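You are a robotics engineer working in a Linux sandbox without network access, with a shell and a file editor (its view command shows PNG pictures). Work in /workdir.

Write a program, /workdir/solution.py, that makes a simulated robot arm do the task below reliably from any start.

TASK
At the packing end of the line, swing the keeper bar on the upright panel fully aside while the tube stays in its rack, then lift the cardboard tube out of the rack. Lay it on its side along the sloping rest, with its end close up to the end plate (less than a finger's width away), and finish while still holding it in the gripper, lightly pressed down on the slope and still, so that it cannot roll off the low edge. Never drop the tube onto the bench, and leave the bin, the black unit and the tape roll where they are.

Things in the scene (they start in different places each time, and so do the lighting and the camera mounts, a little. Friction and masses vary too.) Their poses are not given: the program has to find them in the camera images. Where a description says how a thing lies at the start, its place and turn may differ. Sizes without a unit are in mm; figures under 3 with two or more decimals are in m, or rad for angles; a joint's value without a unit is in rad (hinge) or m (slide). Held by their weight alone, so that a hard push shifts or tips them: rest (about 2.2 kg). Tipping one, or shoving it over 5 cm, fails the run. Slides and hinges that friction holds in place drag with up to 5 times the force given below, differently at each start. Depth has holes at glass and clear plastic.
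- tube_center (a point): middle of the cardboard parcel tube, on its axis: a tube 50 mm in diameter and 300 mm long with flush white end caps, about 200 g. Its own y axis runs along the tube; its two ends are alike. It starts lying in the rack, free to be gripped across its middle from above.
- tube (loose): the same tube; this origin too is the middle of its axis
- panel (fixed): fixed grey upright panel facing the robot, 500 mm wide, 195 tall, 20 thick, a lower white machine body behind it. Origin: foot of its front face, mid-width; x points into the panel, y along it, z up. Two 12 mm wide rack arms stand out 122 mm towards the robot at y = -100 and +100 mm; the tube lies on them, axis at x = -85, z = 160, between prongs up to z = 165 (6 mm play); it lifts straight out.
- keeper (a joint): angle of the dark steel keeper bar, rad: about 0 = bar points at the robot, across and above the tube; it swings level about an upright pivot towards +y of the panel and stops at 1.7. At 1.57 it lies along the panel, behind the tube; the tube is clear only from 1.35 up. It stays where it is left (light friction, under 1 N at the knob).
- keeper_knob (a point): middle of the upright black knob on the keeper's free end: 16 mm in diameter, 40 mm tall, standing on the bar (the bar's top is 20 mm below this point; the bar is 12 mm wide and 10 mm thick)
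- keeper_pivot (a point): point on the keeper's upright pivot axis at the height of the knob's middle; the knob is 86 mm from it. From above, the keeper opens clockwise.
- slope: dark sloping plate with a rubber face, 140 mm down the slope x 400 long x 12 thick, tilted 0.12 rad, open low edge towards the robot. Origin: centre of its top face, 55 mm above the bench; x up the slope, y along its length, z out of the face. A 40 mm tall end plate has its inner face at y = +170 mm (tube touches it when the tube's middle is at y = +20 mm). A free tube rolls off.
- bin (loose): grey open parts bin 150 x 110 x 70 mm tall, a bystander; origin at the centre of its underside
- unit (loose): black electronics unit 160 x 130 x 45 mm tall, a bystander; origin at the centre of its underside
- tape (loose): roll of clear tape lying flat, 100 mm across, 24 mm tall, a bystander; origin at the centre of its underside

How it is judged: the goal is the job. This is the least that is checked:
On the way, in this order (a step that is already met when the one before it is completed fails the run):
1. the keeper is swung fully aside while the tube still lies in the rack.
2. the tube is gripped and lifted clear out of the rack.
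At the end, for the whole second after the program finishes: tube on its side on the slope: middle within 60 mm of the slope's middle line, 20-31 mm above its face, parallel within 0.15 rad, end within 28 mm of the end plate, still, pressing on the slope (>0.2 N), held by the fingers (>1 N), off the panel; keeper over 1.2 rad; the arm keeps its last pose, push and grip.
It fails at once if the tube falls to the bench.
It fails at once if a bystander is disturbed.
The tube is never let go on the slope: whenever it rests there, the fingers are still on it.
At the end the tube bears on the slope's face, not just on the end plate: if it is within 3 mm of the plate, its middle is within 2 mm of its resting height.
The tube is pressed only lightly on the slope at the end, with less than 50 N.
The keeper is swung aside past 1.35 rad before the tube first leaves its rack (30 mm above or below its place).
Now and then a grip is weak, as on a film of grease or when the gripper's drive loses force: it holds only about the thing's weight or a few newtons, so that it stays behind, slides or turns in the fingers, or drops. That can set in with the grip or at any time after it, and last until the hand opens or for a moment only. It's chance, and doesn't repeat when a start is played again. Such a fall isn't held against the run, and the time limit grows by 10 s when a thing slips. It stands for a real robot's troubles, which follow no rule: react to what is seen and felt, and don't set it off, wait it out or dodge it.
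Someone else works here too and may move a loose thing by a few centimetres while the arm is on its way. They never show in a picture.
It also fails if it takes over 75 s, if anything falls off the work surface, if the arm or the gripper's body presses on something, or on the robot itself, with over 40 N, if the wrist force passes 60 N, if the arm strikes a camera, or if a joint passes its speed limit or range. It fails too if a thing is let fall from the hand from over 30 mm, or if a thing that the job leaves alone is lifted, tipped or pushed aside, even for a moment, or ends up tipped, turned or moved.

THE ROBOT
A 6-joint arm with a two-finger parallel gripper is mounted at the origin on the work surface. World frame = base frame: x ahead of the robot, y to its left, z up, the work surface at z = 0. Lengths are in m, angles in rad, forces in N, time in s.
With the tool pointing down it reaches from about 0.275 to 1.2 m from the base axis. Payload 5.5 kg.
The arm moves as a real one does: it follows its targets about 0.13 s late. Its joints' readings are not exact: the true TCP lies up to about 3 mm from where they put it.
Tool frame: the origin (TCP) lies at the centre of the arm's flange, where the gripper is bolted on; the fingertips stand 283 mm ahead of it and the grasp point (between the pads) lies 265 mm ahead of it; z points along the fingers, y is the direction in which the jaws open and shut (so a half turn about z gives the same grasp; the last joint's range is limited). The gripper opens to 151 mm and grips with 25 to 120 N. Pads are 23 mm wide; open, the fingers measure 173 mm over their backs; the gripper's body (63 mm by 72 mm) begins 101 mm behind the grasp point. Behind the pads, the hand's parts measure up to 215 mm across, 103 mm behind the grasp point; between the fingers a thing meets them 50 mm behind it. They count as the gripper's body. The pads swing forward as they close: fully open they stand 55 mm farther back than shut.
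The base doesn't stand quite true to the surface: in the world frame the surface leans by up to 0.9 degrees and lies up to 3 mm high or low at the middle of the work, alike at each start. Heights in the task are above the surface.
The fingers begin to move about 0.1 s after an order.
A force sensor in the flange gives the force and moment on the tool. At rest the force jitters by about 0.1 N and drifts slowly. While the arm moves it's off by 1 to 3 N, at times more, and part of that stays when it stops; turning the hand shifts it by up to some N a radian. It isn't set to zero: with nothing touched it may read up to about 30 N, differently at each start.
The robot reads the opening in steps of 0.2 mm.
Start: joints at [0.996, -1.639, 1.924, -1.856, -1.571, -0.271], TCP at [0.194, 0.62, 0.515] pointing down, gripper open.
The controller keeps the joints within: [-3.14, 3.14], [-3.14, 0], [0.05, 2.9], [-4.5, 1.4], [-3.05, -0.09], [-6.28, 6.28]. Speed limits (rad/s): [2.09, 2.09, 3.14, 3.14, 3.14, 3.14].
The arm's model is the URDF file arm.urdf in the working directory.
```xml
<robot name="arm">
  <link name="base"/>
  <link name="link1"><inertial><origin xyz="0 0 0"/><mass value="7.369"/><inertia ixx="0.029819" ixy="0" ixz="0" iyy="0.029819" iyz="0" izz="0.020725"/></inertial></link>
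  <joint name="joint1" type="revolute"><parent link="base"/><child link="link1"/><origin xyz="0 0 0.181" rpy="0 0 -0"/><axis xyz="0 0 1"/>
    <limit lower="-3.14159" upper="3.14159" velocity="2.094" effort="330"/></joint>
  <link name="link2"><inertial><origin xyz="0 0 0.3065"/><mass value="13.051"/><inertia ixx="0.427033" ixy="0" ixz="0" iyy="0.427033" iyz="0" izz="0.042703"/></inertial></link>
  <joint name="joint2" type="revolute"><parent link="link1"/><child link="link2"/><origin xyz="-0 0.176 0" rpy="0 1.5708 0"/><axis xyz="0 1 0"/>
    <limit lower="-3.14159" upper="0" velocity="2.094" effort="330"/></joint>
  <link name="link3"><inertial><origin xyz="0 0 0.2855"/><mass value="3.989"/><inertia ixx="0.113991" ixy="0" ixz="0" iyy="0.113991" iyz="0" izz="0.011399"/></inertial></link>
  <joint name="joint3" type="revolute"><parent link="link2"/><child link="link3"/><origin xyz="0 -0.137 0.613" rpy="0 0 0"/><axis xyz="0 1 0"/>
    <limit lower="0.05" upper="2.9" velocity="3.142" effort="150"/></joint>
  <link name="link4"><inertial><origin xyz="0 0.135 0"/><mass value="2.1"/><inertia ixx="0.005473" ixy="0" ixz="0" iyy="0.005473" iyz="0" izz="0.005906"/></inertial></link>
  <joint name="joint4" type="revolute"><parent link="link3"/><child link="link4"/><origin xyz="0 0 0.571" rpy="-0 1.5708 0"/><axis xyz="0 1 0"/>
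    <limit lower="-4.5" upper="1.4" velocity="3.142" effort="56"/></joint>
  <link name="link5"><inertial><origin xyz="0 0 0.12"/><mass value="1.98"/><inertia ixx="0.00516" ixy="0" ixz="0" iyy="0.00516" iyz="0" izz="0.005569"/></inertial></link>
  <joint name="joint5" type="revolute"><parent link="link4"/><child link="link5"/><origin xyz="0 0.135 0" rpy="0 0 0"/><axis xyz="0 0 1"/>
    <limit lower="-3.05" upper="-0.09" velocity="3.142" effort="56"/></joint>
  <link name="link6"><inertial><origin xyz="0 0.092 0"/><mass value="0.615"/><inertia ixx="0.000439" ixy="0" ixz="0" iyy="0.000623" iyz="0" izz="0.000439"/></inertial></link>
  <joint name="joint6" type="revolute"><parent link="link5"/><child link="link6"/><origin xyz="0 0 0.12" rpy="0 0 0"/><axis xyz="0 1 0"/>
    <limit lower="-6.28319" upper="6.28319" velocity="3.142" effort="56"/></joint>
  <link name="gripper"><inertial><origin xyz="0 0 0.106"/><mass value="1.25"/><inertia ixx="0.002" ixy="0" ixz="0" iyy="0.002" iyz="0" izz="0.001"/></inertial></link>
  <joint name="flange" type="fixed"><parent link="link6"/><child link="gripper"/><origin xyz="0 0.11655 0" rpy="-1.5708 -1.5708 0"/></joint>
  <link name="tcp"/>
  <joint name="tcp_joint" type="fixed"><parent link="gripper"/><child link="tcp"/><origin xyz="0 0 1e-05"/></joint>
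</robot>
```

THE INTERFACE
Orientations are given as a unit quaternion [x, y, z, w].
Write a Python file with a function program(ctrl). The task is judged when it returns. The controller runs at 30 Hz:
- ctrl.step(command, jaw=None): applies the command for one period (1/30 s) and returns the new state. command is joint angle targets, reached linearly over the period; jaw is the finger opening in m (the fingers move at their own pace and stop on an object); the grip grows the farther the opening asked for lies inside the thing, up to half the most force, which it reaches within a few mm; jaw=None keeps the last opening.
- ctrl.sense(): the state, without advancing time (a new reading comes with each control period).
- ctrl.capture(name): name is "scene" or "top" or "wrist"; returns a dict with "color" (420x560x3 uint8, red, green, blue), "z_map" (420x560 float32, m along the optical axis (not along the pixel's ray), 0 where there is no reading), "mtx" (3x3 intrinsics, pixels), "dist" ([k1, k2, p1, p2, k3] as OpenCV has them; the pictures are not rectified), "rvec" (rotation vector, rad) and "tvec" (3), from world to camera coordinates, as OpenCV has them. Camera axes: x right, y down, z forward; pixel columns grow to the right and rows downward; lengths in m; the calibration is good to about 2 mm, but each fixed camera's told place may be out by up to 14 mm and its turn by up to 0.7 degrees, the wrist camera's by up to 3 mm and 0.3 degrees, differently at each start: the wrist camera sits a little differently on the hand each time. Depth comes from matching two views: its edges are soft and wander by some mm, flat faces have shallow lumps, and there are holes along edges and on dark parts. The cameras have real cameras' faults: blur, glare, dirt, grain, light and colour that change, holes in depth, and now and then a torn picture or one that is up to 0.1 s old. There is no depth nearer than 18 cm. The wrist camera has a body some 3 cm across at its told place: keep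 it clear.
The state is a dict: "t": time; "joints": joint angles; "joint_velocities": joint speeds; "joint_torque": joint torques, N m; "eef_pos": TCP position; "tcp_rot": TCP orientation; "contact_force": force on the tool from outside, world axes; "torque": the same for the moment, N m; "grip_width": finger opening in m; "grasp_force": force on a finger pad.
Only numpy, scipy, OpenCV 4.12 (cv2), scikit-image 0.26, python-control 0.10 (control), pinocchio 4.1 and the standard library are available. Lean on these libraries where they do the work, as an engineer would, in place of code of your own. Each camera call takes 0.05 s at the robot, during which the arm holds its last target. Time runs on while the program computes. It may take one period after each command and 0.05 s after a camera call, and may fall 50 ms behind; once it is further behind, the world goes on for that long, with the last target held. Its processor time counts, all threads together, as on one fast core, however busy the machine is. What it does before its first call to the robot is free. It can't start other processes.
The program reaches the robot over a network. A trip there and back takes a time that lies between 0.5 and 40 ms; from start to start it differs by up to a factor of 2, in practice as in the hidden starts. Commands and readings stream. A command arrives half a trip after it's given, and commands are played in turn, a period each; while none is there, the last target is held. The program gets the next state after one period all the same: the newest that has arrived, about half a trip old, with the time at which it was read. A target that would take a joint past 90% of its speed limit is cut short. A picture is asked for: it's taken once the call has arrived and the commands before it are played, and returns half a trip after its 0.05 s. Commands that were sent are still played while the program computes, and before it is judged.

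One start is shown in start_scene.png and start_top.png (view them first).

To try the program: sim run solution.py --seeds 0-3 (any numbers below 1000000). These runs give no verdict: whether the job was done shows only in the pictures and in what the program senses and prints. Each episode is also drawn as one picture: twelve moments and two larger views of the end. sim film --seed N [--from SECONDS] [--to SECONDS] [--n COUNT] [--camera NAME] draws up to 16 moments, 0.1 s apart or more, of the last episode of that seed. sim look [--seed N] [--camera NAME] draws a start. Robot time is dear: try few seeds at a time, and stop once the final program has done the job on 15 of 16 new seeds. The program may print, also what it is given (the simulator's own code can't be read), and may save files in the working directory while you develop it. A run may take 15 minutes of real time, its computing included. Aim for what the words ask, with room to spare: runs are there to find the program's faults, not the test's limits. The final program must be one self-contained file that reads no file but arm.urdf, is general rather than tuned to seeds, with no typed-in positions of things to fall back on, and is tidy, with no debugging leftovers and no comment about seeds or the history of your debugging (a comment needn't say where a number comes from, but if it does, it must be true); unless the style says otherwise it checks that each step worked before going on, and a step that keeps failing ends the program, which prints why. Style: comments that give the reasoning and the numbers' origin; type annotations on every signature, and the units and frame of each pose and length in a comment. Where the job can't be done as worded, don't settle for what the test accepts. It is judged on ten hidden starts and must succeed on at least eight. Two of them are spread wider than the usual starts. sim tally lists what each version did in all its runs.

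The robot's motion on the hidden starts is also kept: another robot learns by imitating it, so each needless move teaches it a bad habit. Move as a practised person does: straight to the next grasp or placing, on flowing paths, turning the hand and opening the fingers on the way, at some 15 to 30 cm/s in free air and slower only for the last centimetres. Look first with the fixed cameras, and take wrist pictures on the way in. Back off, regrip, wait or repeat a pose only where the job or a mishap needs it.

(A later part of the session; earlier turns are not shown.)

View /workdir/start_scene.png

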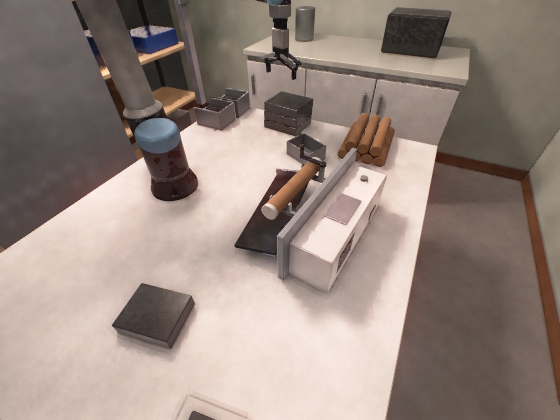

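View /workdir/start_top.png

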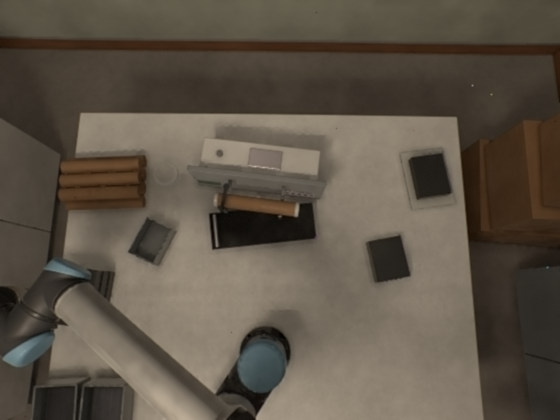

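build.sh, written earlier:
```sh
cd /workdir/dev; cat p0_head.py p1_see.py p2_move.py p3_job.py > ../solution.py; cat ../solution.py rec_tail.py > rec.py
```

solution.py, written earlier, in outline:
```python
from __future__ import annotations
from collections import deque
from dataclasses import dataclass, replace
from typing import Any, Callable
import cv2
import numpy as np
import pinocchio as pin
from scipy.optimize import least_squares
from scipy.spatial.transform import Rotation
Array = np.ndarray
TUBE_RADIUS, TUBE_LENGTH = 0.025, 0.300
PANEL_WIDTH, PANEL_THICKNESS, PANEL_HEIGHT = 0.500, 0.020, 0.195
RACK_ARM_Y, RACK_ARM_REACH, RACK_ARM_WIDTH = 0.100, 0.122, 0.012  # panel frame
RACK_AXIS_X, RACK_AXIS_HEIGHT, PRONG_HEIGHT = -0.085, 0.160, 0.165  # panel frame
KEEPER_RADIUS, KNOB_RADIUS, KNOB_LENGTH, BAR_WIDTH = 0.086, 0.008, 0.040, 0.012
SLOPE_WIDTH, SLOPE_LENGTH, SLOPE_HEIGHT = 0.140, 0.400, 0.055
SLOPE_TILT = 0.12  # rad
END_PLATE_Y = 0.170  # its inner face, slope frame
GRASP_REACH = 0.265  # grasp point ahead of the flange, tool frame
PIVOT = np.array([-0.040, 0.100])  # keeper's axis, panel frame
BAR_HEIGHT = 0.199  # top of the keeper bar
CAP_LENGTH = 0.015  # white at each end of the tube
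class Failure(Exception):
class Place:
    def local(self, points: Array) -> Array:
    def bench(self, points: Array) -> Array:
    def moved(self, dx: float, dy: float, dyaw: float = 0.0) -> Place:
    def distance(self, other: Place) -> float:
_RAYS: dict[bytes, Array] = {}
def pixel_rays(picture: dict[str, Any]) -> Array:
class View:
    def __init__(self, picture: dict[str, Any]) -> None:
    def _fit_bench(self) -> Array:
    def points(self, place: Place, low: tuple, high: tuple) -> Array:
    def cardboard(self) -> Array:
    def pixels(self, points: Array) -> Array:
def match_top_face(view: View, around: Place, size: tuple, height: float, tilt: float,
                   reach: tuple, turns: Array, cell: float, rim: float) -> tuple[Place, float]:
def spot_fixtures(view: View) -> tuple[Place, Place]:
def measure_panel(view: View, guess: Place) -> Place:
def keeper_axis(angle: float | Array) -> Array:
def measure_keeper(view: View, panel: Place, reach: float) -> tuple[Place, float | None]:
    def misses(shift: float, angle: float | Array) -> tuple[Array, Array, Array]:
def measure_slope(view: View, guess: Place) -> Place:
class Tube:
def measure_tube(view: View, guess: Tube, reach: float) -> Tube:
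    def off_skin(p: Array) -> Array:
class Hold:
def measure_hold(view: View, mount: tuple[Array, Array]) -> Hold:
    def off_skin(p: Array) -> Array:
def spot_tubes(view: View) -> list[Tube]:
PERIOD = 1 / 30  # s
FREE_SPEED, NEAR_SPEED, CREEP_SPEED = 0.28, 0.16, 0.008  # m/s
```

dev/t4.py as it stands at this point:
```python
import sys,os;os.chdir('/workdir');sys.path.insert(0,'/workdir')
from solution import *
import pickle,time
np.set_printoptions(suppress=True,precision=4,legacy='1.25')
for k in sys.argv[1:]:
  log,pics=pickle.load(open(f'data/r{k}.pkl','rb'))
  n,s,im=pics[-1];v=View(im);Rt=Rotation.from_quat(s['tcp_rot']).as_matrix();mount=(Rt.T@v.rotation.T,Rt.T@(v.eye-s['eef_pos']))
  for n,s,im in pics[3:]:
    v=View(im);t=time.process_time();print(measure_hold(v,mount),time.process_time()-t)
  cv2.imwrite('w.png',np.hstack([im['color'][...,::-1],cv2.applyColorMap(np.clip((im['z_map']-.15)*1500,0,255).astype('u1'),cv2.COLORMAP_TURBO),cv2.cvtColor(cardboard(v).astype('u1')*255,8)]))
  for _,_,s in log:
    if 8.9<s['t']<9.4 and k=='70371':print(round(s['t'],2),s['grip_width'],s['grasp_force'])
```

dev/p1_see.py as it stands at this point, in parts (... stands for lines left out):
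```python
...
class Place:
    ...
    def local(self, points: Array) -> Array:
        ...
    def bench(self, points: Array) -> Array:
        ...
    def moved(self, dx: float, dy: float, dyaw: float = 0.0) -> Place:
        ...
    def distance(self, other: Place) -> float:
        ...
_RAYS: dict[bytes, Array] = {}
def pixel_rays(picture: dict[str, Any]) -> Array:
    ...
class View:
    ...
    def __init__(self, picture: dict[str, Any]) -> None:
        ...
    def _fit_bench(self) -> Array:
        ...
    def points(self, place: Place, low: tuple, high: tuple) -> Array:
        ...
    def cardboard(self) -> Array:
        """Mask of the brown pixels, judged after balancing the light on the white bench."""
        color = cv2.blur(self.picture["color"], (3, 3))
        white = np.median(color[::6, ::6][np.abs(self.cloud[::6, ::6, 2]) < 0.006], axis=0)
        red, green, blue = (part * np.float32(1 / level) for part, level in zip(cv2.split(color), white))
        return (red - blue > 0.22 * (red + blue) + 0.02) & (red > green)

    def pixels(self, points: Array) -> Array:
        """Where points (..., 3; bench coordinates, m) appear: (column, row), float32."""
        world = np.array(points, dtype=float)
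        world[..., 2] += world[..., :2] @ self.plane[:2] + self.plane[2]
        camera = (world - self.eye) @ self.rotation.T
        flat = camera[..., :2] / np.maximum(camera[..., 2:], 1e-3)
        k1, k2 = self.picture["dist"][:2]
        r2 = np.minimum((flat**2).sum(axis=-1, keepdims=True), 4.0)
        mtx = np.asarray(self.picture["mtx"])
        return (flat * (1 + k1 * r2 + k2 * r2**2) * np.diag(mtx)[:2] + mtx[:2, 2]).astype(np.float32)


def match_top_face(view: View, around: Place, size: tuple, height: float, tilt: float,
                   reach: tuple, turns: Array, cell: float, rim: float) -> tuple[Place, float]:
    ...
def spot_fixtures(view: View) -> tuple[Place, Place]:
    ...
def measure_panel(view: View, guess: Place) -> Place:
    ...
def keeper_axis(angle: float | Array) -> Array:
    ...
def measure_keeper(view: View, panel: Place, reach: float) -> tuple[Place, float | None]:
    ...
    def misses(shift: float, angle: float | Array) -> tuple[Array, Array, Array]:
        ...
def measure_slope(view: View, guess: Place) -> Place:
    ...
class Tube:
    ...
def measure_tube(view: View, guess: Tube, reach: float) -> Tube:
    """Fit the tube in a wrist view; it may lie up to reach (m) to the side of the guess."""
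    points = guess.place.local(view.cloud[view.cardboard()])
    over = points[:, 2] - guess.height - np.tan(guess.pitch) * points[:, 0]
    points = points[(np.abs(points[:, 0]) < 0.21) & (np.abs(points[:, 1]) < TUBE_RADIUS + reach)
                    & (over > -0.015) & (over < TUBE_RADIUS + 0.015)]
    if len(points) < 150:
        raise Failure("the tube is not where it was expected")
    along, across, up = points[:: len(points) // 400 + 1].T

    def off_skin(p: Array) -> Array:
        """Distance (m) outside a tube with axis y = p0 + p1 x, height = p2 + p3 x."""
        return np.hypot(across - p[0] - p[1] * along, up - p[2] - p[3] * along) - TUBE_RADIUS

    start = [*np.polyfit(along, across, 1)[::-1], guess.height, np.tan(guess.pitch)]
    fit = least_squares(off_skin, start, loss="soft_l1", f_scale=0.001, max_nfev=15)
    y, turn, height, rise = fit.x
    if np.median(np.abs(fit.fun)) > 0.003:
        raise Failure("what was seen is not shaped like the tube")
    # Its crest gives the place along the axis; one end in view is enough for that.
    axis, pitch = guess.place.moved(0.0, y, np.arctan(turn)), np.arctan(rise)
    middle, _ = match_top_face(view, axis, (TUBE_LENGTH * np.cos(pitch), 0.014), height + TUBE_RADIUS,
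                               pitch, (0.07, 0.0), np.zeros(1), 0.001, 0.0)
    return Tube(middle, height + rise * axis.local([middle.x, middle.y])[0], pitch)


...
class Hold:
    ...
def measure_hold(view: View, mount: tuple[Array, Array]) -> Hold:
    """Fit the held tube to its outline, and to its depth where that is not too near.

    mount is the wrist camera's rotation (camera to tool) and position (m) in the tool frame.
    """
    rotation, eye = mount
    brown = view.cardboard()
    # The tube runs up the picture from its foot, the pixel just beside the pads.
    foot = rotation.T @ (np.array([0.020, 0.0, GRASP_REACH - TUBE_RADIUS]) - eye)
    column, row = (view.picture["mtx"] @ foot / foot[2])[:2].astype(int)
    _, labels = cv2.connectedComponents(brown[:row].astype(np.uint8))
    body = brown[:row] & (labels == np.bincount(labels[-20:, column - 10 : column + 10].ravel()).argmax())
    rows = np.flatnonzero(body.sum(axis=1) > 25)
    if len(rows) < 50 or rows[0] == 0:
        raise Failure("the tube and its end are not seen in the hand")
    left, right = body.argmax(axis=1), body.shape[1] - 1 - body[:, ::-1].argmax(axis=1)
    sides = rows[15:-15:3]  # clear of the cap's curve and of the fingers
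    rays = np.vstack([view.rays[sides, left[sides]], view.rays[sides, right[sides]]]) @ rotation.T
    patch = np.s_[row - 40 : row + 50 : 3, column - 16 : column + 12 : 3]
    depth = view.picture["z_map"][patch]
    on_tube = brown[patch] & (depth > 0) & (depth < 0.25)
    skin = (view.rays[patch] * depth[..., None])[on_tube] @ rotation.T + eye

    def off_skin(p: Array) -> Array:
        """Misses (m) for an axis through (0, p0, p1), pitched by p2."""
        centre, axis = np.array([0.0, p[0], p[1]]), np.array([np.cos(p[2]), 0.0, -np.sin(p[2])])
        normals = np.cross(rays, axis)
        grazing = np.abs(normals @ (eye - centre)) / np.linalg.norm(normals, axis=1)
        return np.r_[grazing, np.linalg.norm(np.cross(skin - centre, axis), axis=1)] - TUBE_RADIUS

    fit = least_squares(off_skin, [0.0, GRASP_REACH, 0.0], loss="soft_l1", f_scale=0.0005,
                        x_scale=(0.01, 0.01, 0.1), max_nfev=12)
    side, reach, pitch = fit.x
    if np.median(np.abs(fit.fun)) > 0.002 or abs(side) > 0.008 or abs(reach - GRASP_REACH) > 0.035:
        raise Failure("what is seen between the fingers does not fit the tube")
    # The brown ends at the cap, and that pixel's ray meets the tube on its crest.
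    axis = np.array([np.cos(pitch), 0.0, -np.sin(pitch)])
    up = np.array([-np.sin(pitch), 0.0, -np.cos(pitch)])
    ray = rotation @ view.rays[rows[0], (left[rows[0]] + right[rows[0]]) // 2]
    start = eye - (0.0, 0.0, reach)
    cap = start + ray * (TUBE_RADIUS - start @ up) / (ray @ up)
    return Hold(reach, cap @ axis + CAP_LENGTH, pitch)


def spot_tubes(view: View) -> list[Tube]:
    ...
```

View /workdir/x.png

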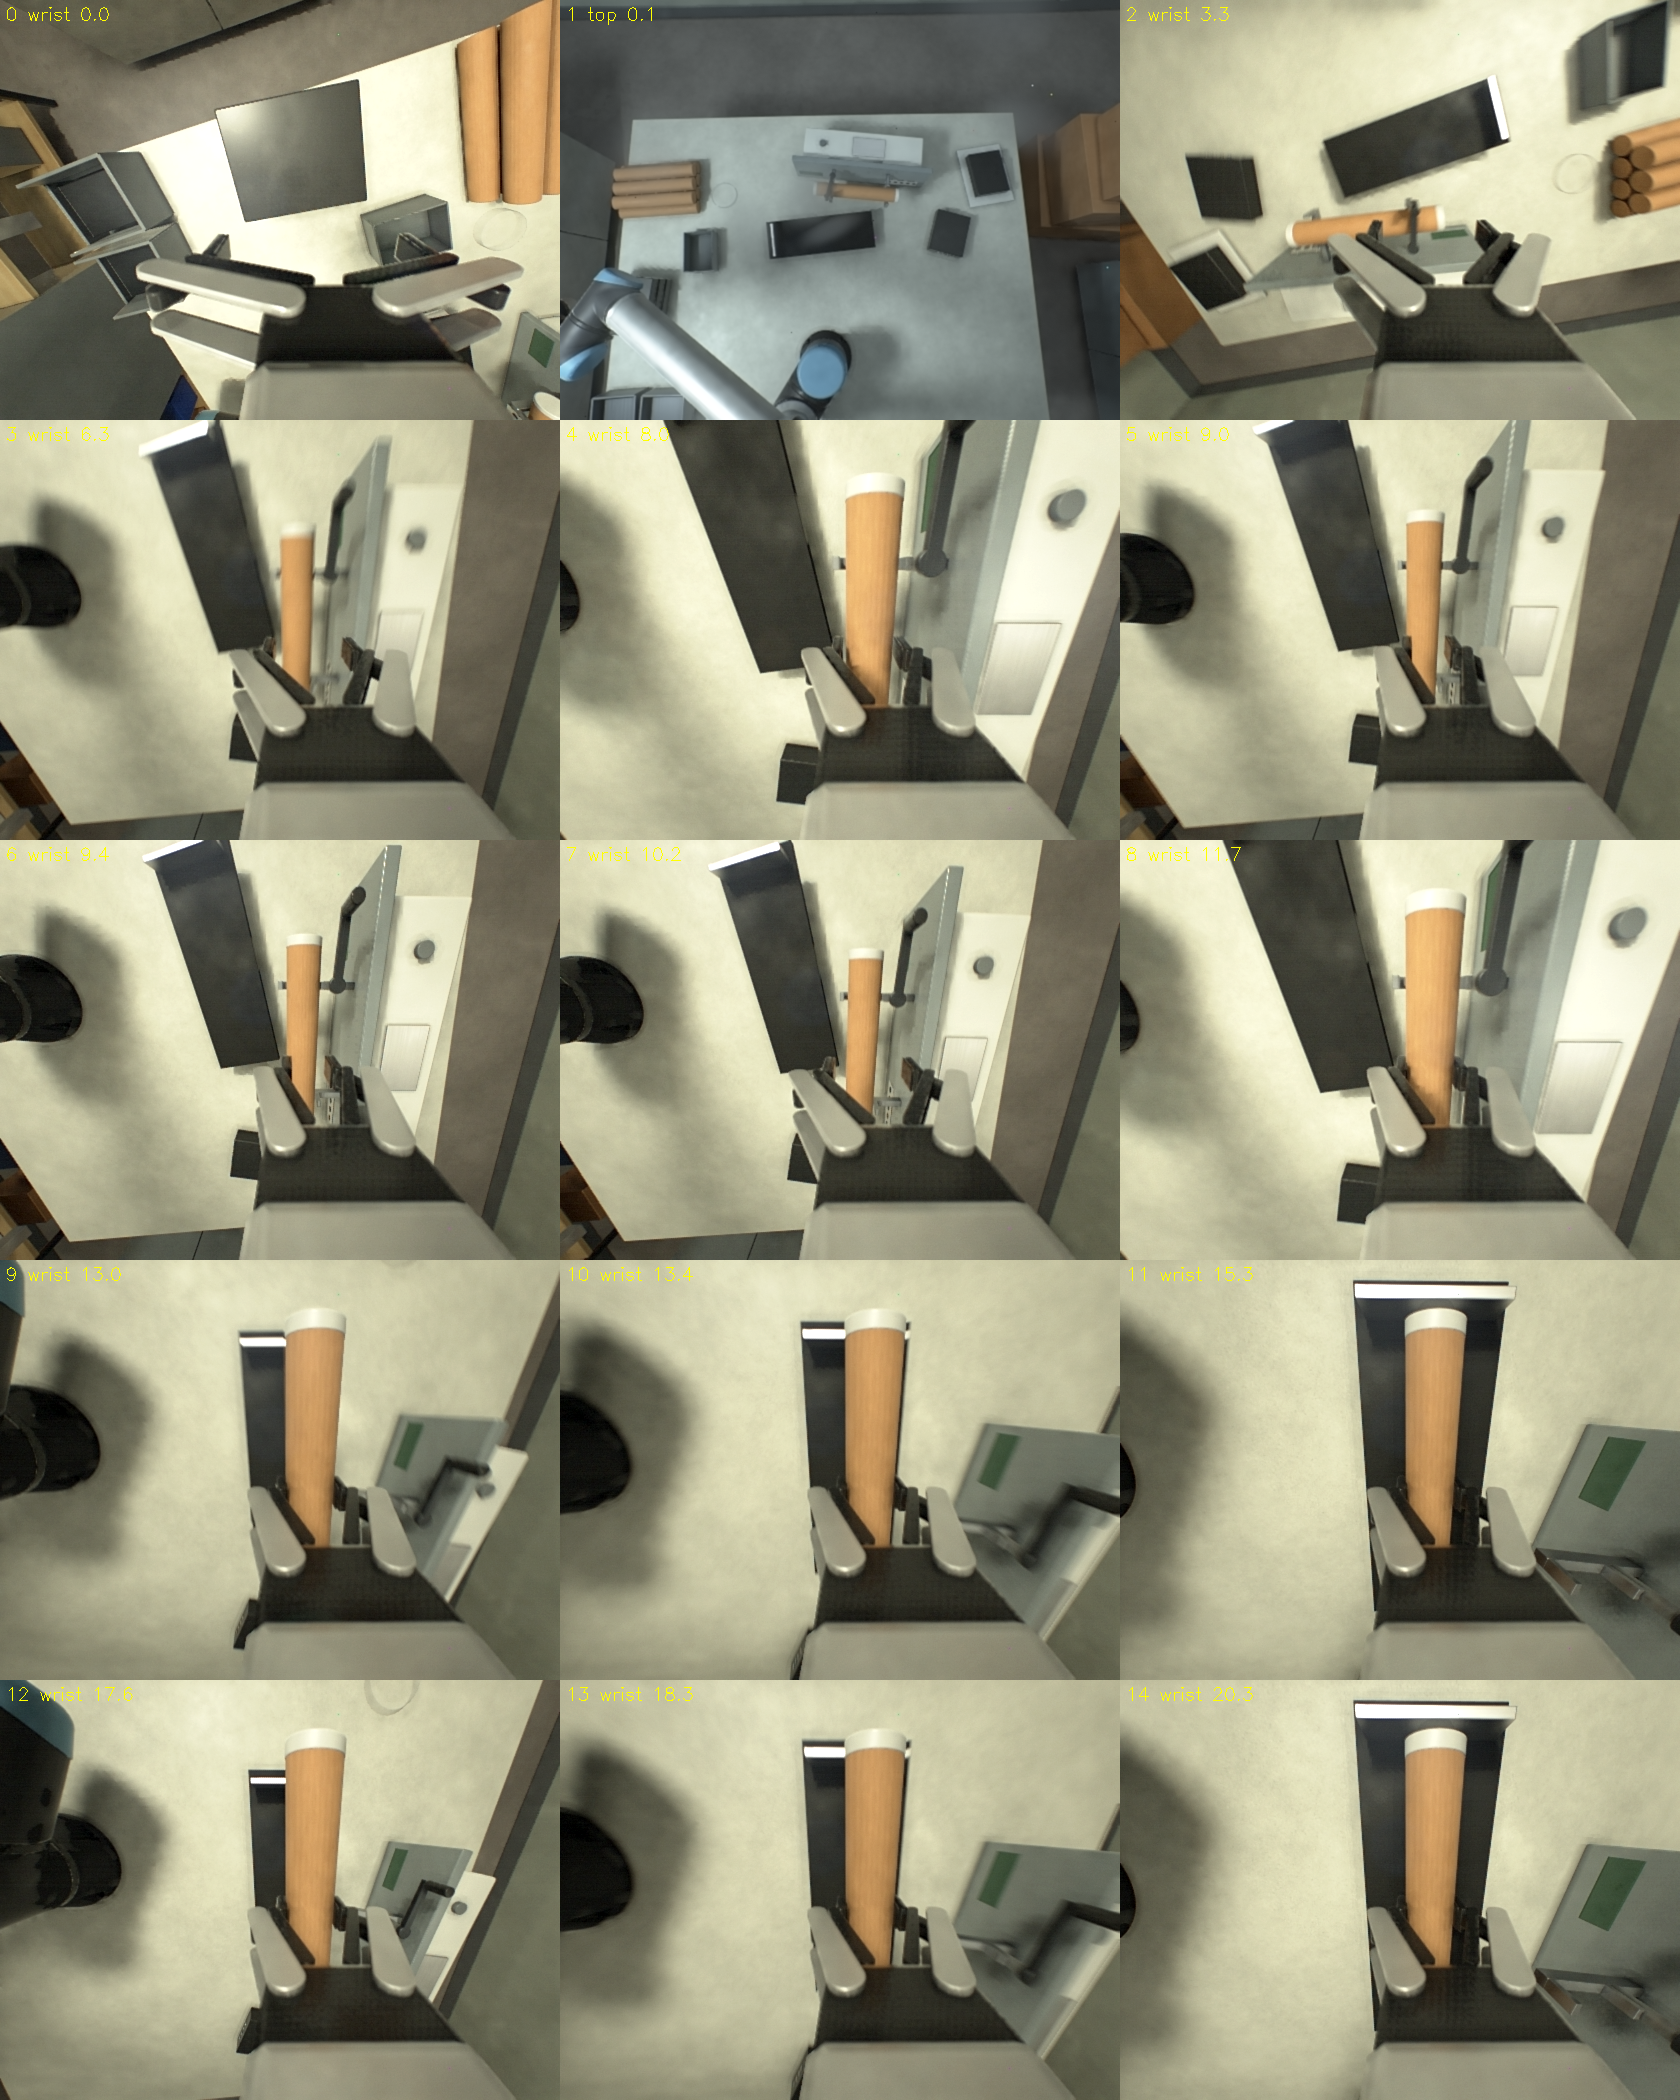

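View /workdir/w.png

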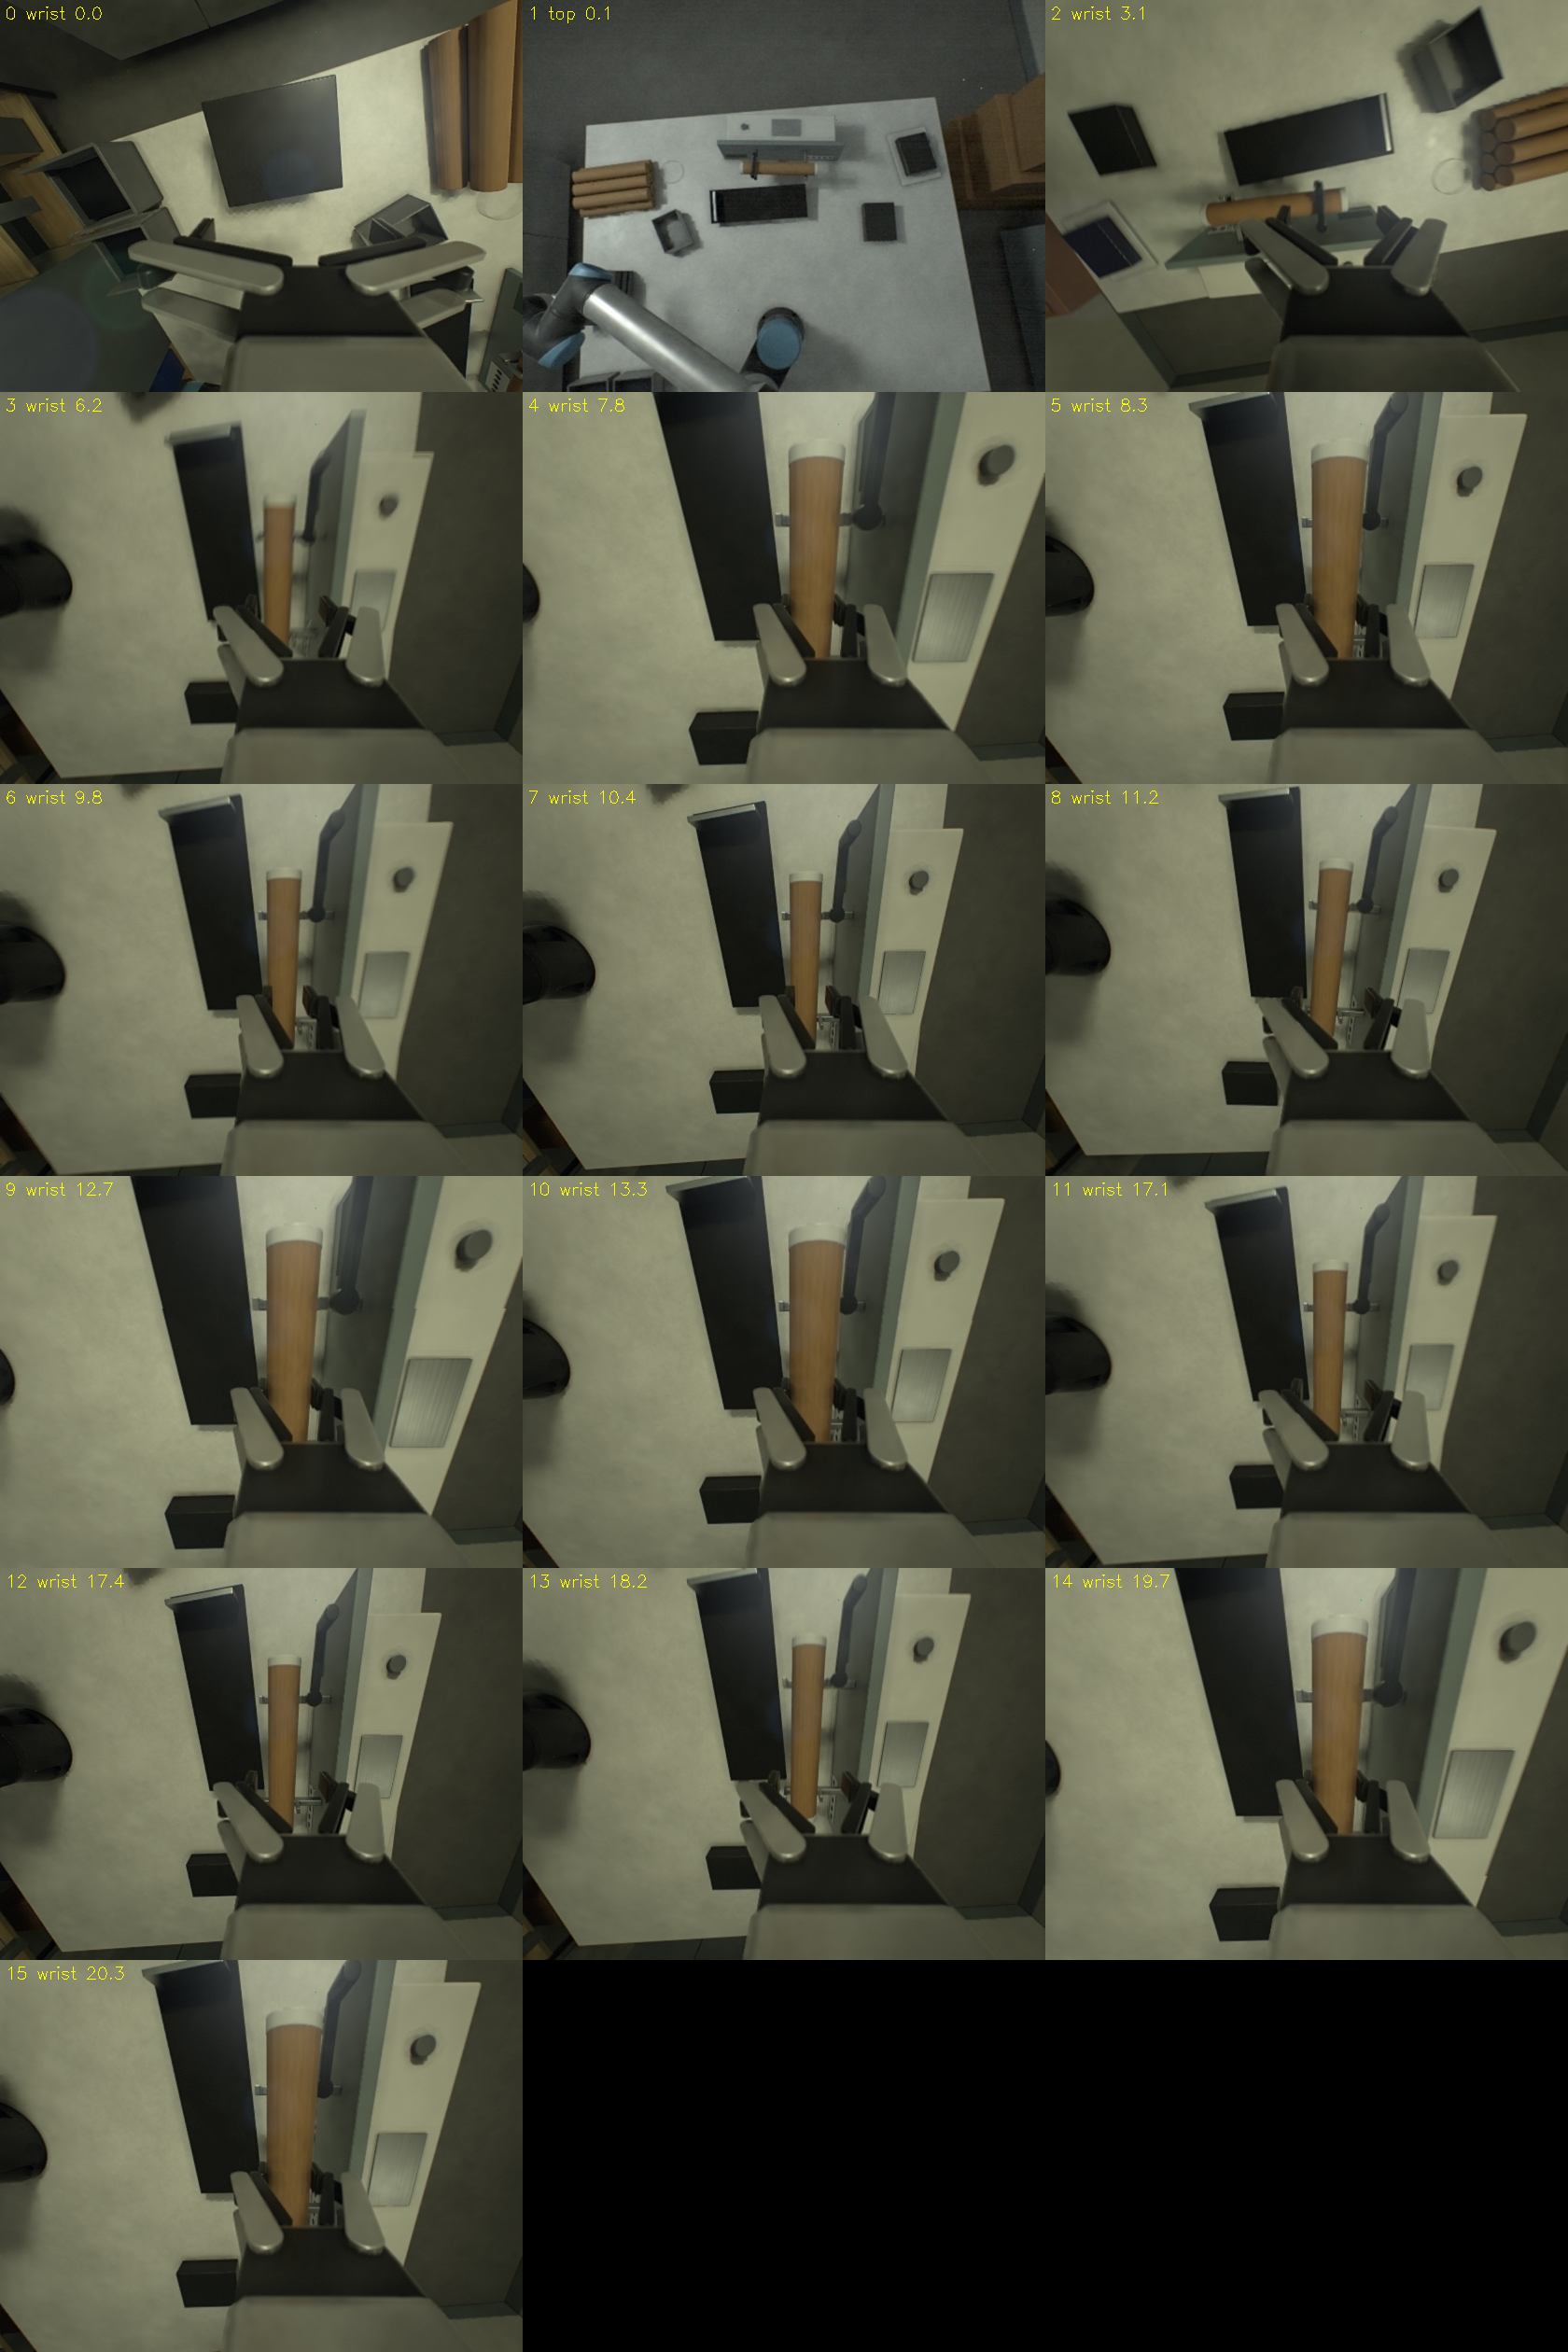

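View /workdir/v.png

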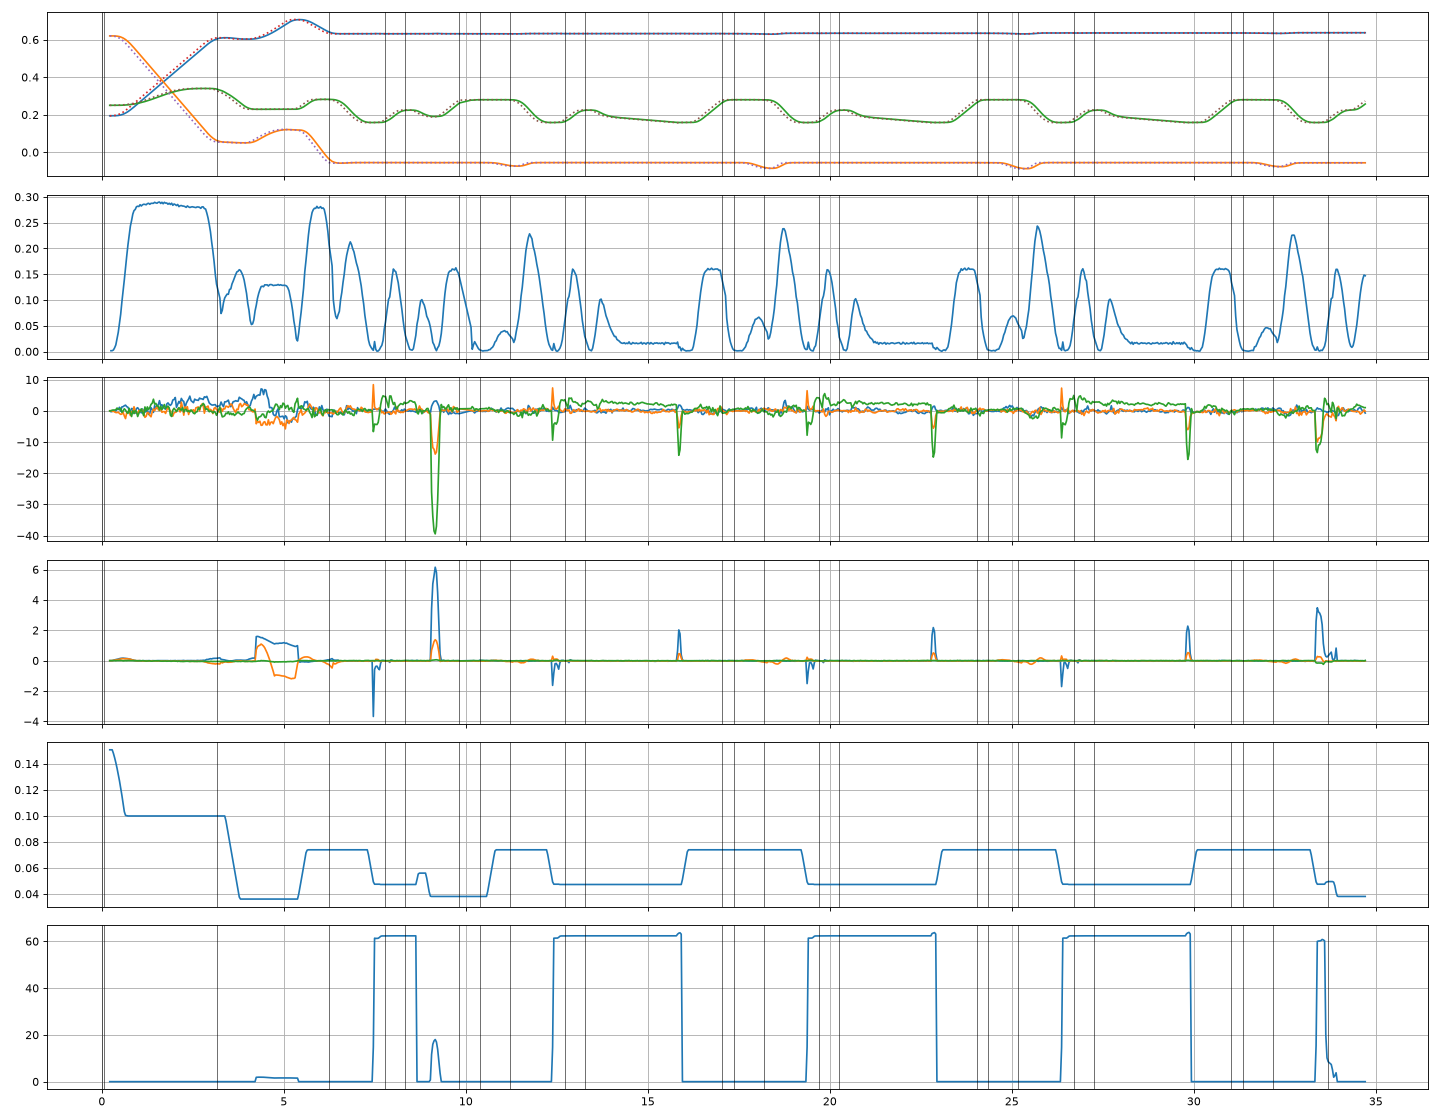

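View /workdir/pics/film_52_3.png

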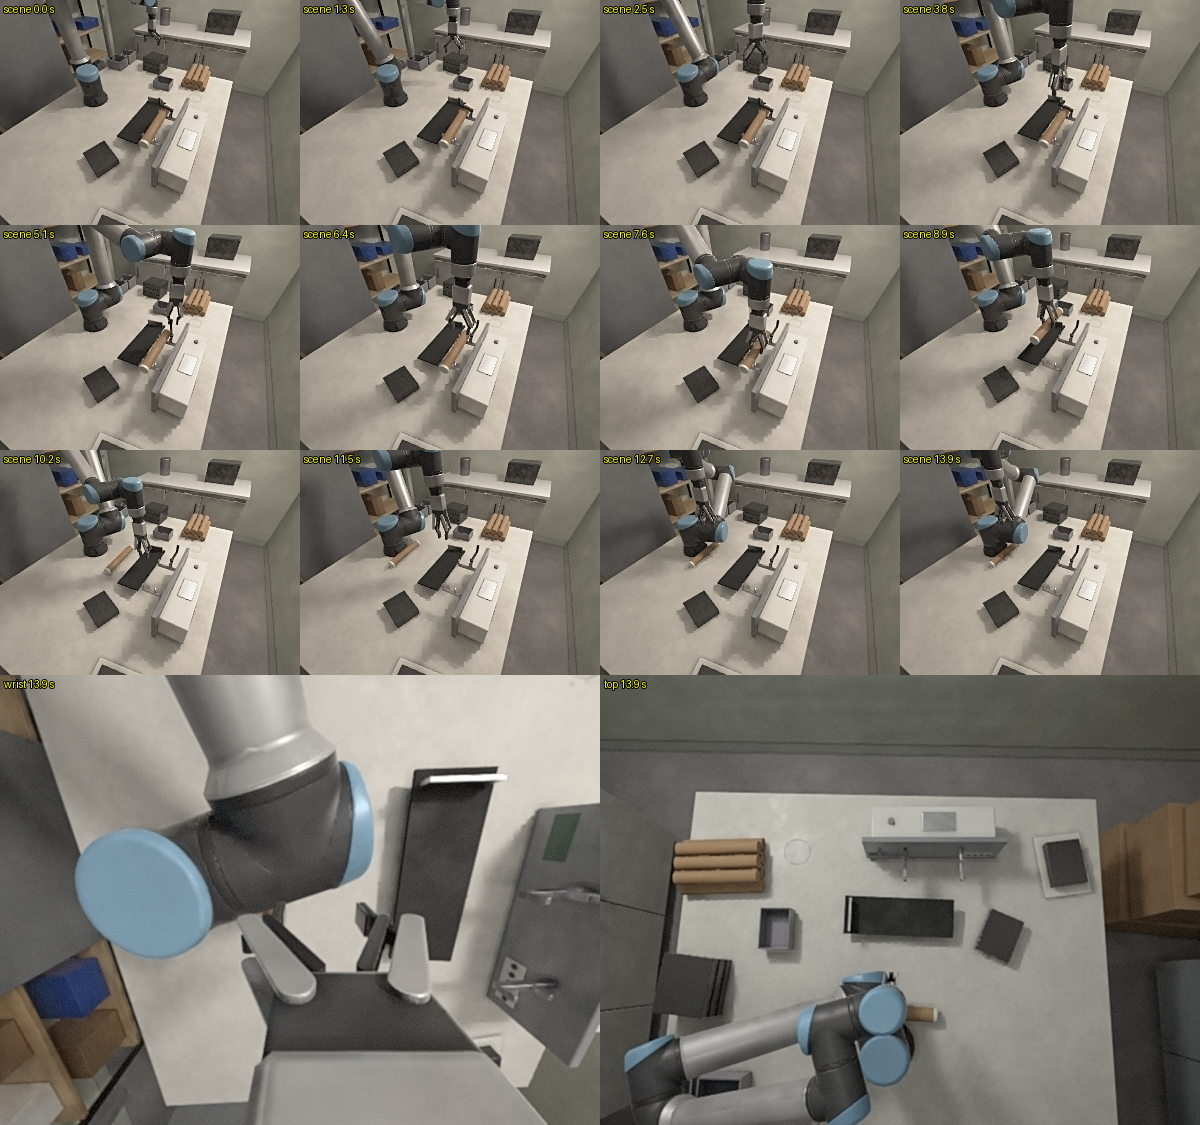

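```bash
cd /workdir/dev; cat > t6.py <<'E'
import sys,os;os.chdir('/workdir');sys.path.insert(0,'/workdir')
from solution import *
import pickle,glob
import matplotlib; matplotlib.use('Agg'); import matplotlib.pyplot as plt
L=[(70371,11),(70371,9),(97024,9),(97024,10),(76183,-1),(84418,-1),(85714,-1),(6900,4)]
fig,ax=plt.subplots(4,8,figsize=(22,18))
for j,(k,i) in enumerate(L):
    log,pics=pickle.load(open(f'data/r{k}.pkl','rb'));v=View(pics[i][2]);sl=np.s_[20:290,250:380]
    color=cv2.blur(v.picture['color'],(3,3));white=np.median(color[::6,::6][np.abs(v.cloud[::6,::6,2])<.006],axis=0);c=color/white;r,g,b=c[...,0],c[...,1],c[...,2];print(white)
    ax[0,j].imshow(color[sl]);ax[1,j].imshow(v.cardboard()[sl]);ax[2,j].imshow(((r-b)/(r+b+.1))[sl],vmin=-.1,vmax=.5,cmap='turbo');ax[3,j].imshow(((r-g)/(r+g+.1))[sl],vmin=-.05,vmax=.3,cmap='turbo')
plt.tight_layout();plt.savefig('v.png',dpi=85)
E
python3 t6.py
```

View /workdir/v.png

```text
[200. 198. 164.]
[195. 192. 159.]
[143. 145. 116.]
[133. 134. 107.]
[102.  97.  93.]
[137. 144. 129.]
[ 91. 101.  93.]
[128. 128. 124.]
```

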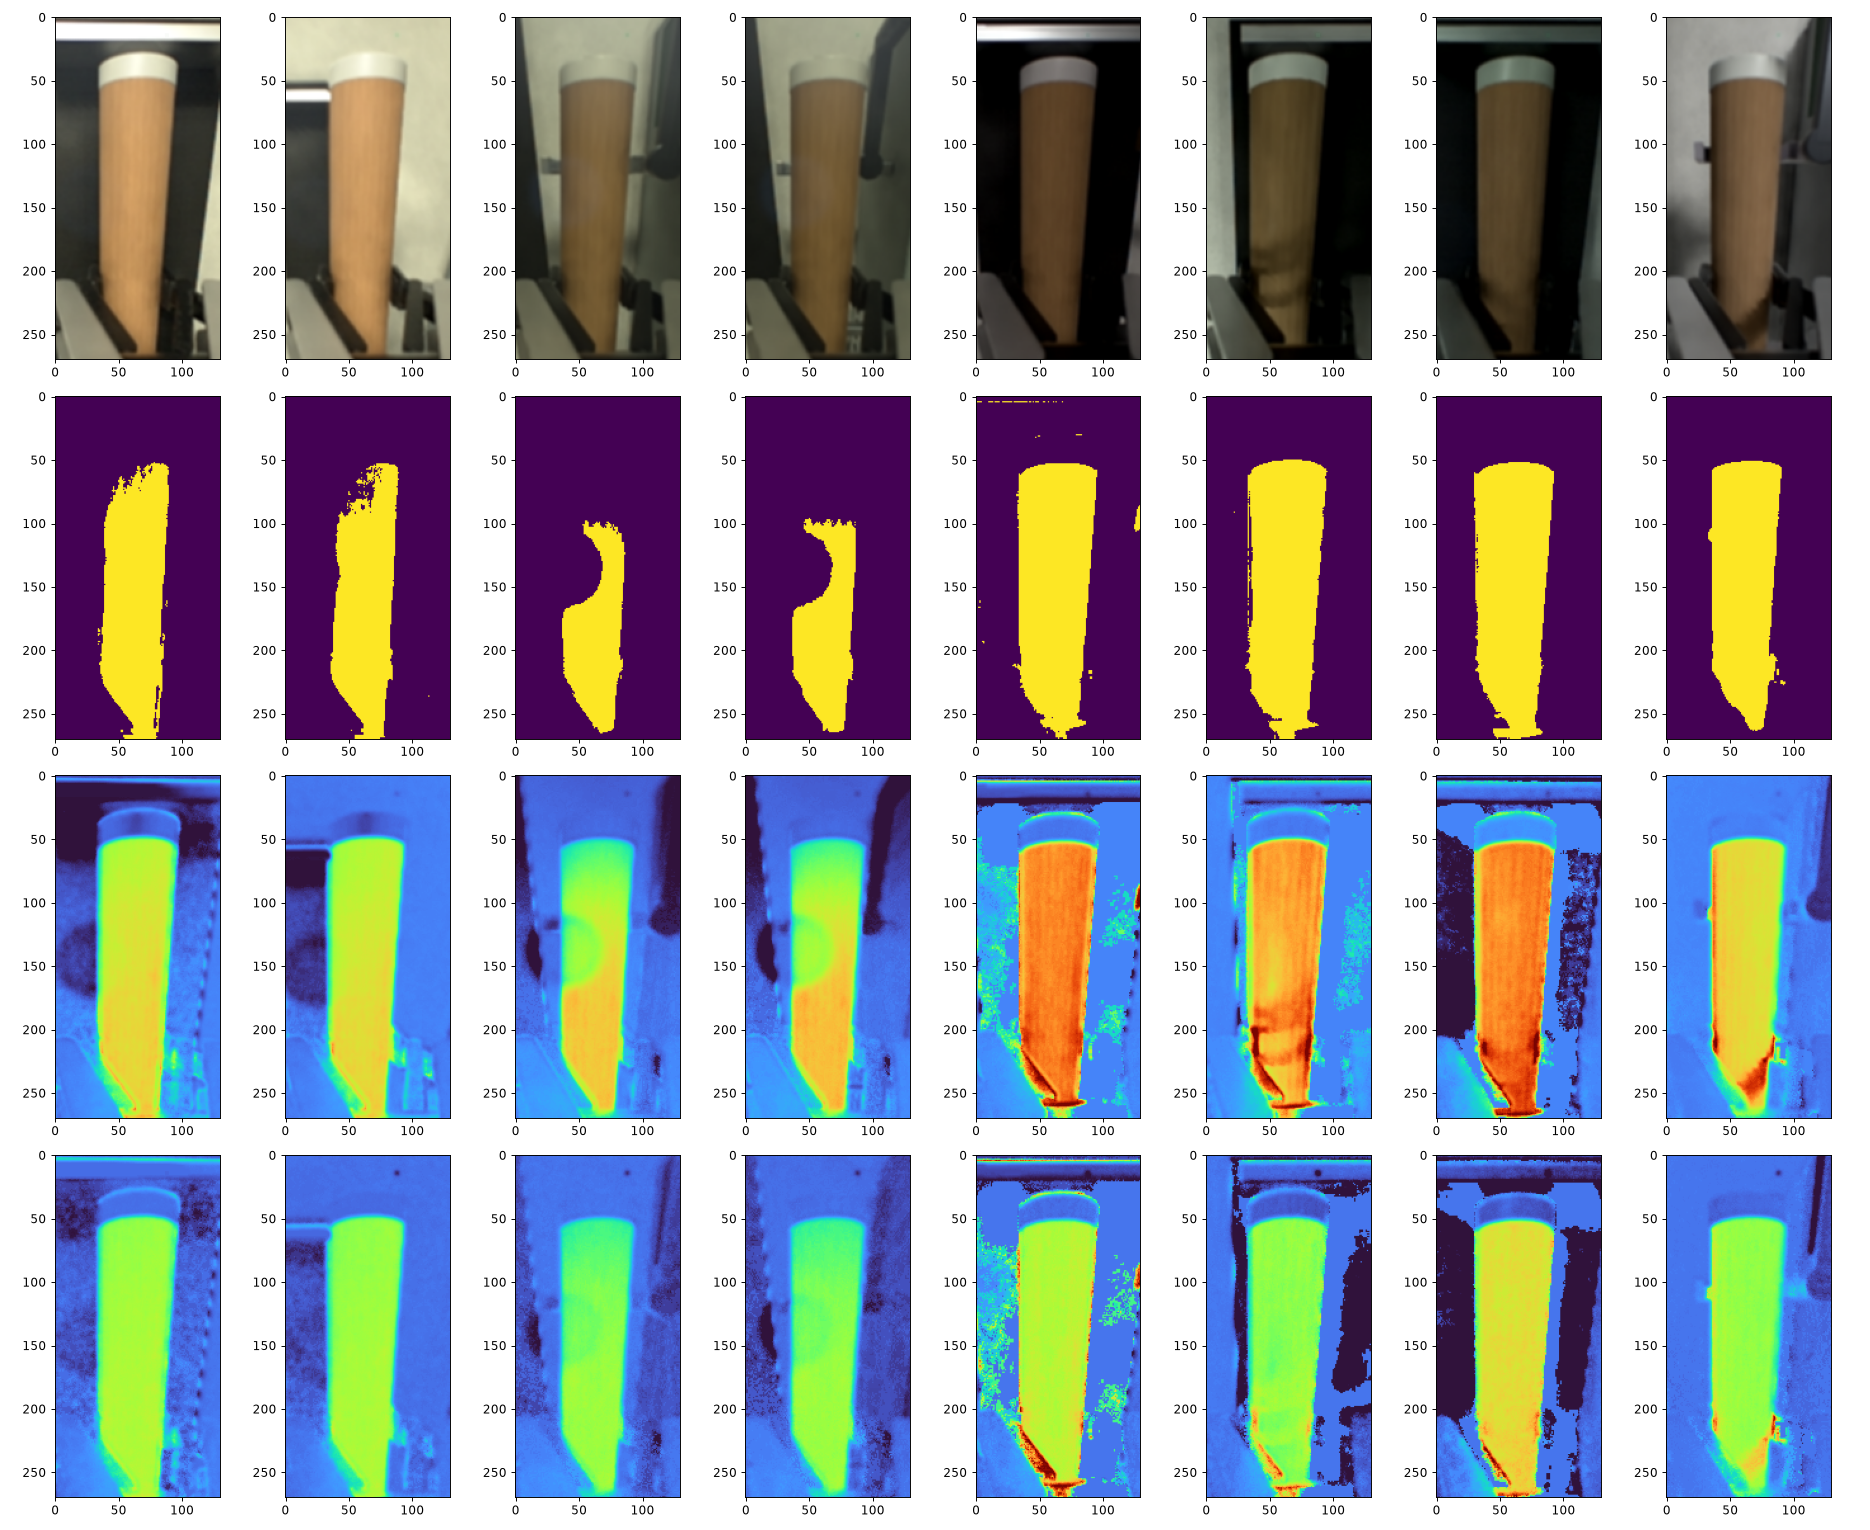

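```bash
cd /workdir/dev; python3 - <<'E'
s=open('p1_see.py').read()
i=s.index('        red, green, blue = (part');j=s.index('    def pixels(self')
s=s[:i]+'''        red, green = (color[..., k] * np.float32(1 / white[k]) for k in (0, 1))
        # Red against green withstands glare best: this contrast measured 0.07 to 0.12 on the
        # tube and about 0 on all that is grey. The 0.4 keeps the grain in dark parts out.
        return red - green > 0.04 * (red + green + 0.4)

'''+s[j:]
s=s.replace('''    ray = rotation @ view.rays[rows[0], (left[rows[0]] + right[rows[0]]) // 2]
''','''    ray = rotation @ view.rays[end_row, end_column]
''')
s=s.replace('''    if len(rows) < 50 or rows[0] == 0:
        raise Failure("the tube and its end are not seen in the hand")
    left, right = body.argmax(axis=1), body.shape[1] - 1 - body[:, ::-1].argmax(axis=1)
''','''    if len(rows) < 50 or rows[0] < 8:
        raise Failure("the tube and its end are not seen in the hand")
    left, right = body.argmax(axis=1), body.shape[1] - 1 - body[:, ::-1].argmax(axis=1)
    end_row, end_column = rows[0], (left[rows[10]] + right[rows[10]]) // 2
    blue = view.picture["color"][end_row - 8 : end_row + 8, end_column - 8 : end_column + 8, 2]
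    if blue[:5].mean() < 1.25 * blue[-5:].mean():
        raise Failure("the brown does not end at a white cap")
''')
s=s.replace('''    points = guess.place.local(view.cloud[view.cardboard()])
''','''    points = guess.place.local(view.cloud[::2, ::2][view.cardboard()[::2, ::2]])
''').replace('''    if len(points) < 150:
        raise Failure("the tube is not where''','''    if len(points) < 60:
        raise Failure("the tube is not where''')
open('p1_see.py','w').write(s)
E
sh build.sh; cat > t4.py <<'E'
import sys,os;os.chdir('/workdir');sys.path.insert(0,'/workdir')
from solution import *
import pickle,time,glob
np.set_printoptions(suppress=True,precision=4,legacy='1.25')
for k in sorted(glob.glob('data/r*')):
  log,pics=pickle.load(open(k,'rb'))
  n,s,im=pics[0];v=View(im);Rt=Rotation.from_quat(s['tcp_rot']).as_matrix();mount=(Rt.T@v.rotation.T,Rt.T@(v.eye-s['eef_pos']))
  print(k,end=' ')
  for n,s,im in pics:
    if n!='wrist' or s['grasp_force']<10:continue
    try:h=measure_hold(View(im),mount);print('%.1f/%.1f/%.3f'%(h.reach*1e3,h.end*1e3,h.pitch),end='  ')
    except Failure as e:print(e,end='  ')
  print()
E
python3 t4.py
cat > env.py <<'E'
import os,numpy as np,cv2
def program(ctrl):
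    print({k:v for k,v in os.environ.items() if 'THREAD' in k or 'MALLOC' in k},cv2.getNumThreads(),os.getcwd())
E
cd ..; sim run dev/env.py --seeds 0
```

```text
data/r6900.pkl 263.8/152.2/0.011  263.8/152.3/0.003  
data/r70371.pkl 263.4/153.0/-0.004  263.4/153.0/-0.003  263.4/152.9/0.006  263.3/152.8/0.005  263.4/153.0/-0.001  263.3/152.8/0.006  263.4/152.8/0.010  
data/r76183.pkl 264.6/151.3/0.000  264.5/151.4/-0.002  264.5/151.2/0.010  264.6/151.2/0.011  
data/r84418.pkl 263.3/151.7/-0.001  263.2/152.1/0.008  263.3/152.1/0.008  263.1/152.0/0.011  
data/r85714.pkl 263.2/151.5/0.002  263.7/151.6/0.007  263.6/151.1/-0.000  263.8/151.0/0.008  263.8/151.0/0.009  
data/r97024.pkl 263.9/151.9/-0.006  263.9/151.9/-0.005  263.8/151.8/0.000  263.9/151.8/0.000  263.7/151.8/-0.001  263.8/151.7/0.007  263.8/151.1/0.001  263.7/151.7/0.001  
seed 0: ran (1.3 s)
  peaks (forces smoothed over 0.04 s; joint_speed as a share of its limit): {'wrist_N': 0.03, 'joint_speed': 0.0}
  printed:
    {'MALLOC_ARENA_MAX': '2', 'OPENBLAS_NUM_THREADS': '1', 'OPENCV_FOR_THREADS_NUM': '1', 'OMP_NUM_THREADS': '1'} 1 /workdir
1 run
```

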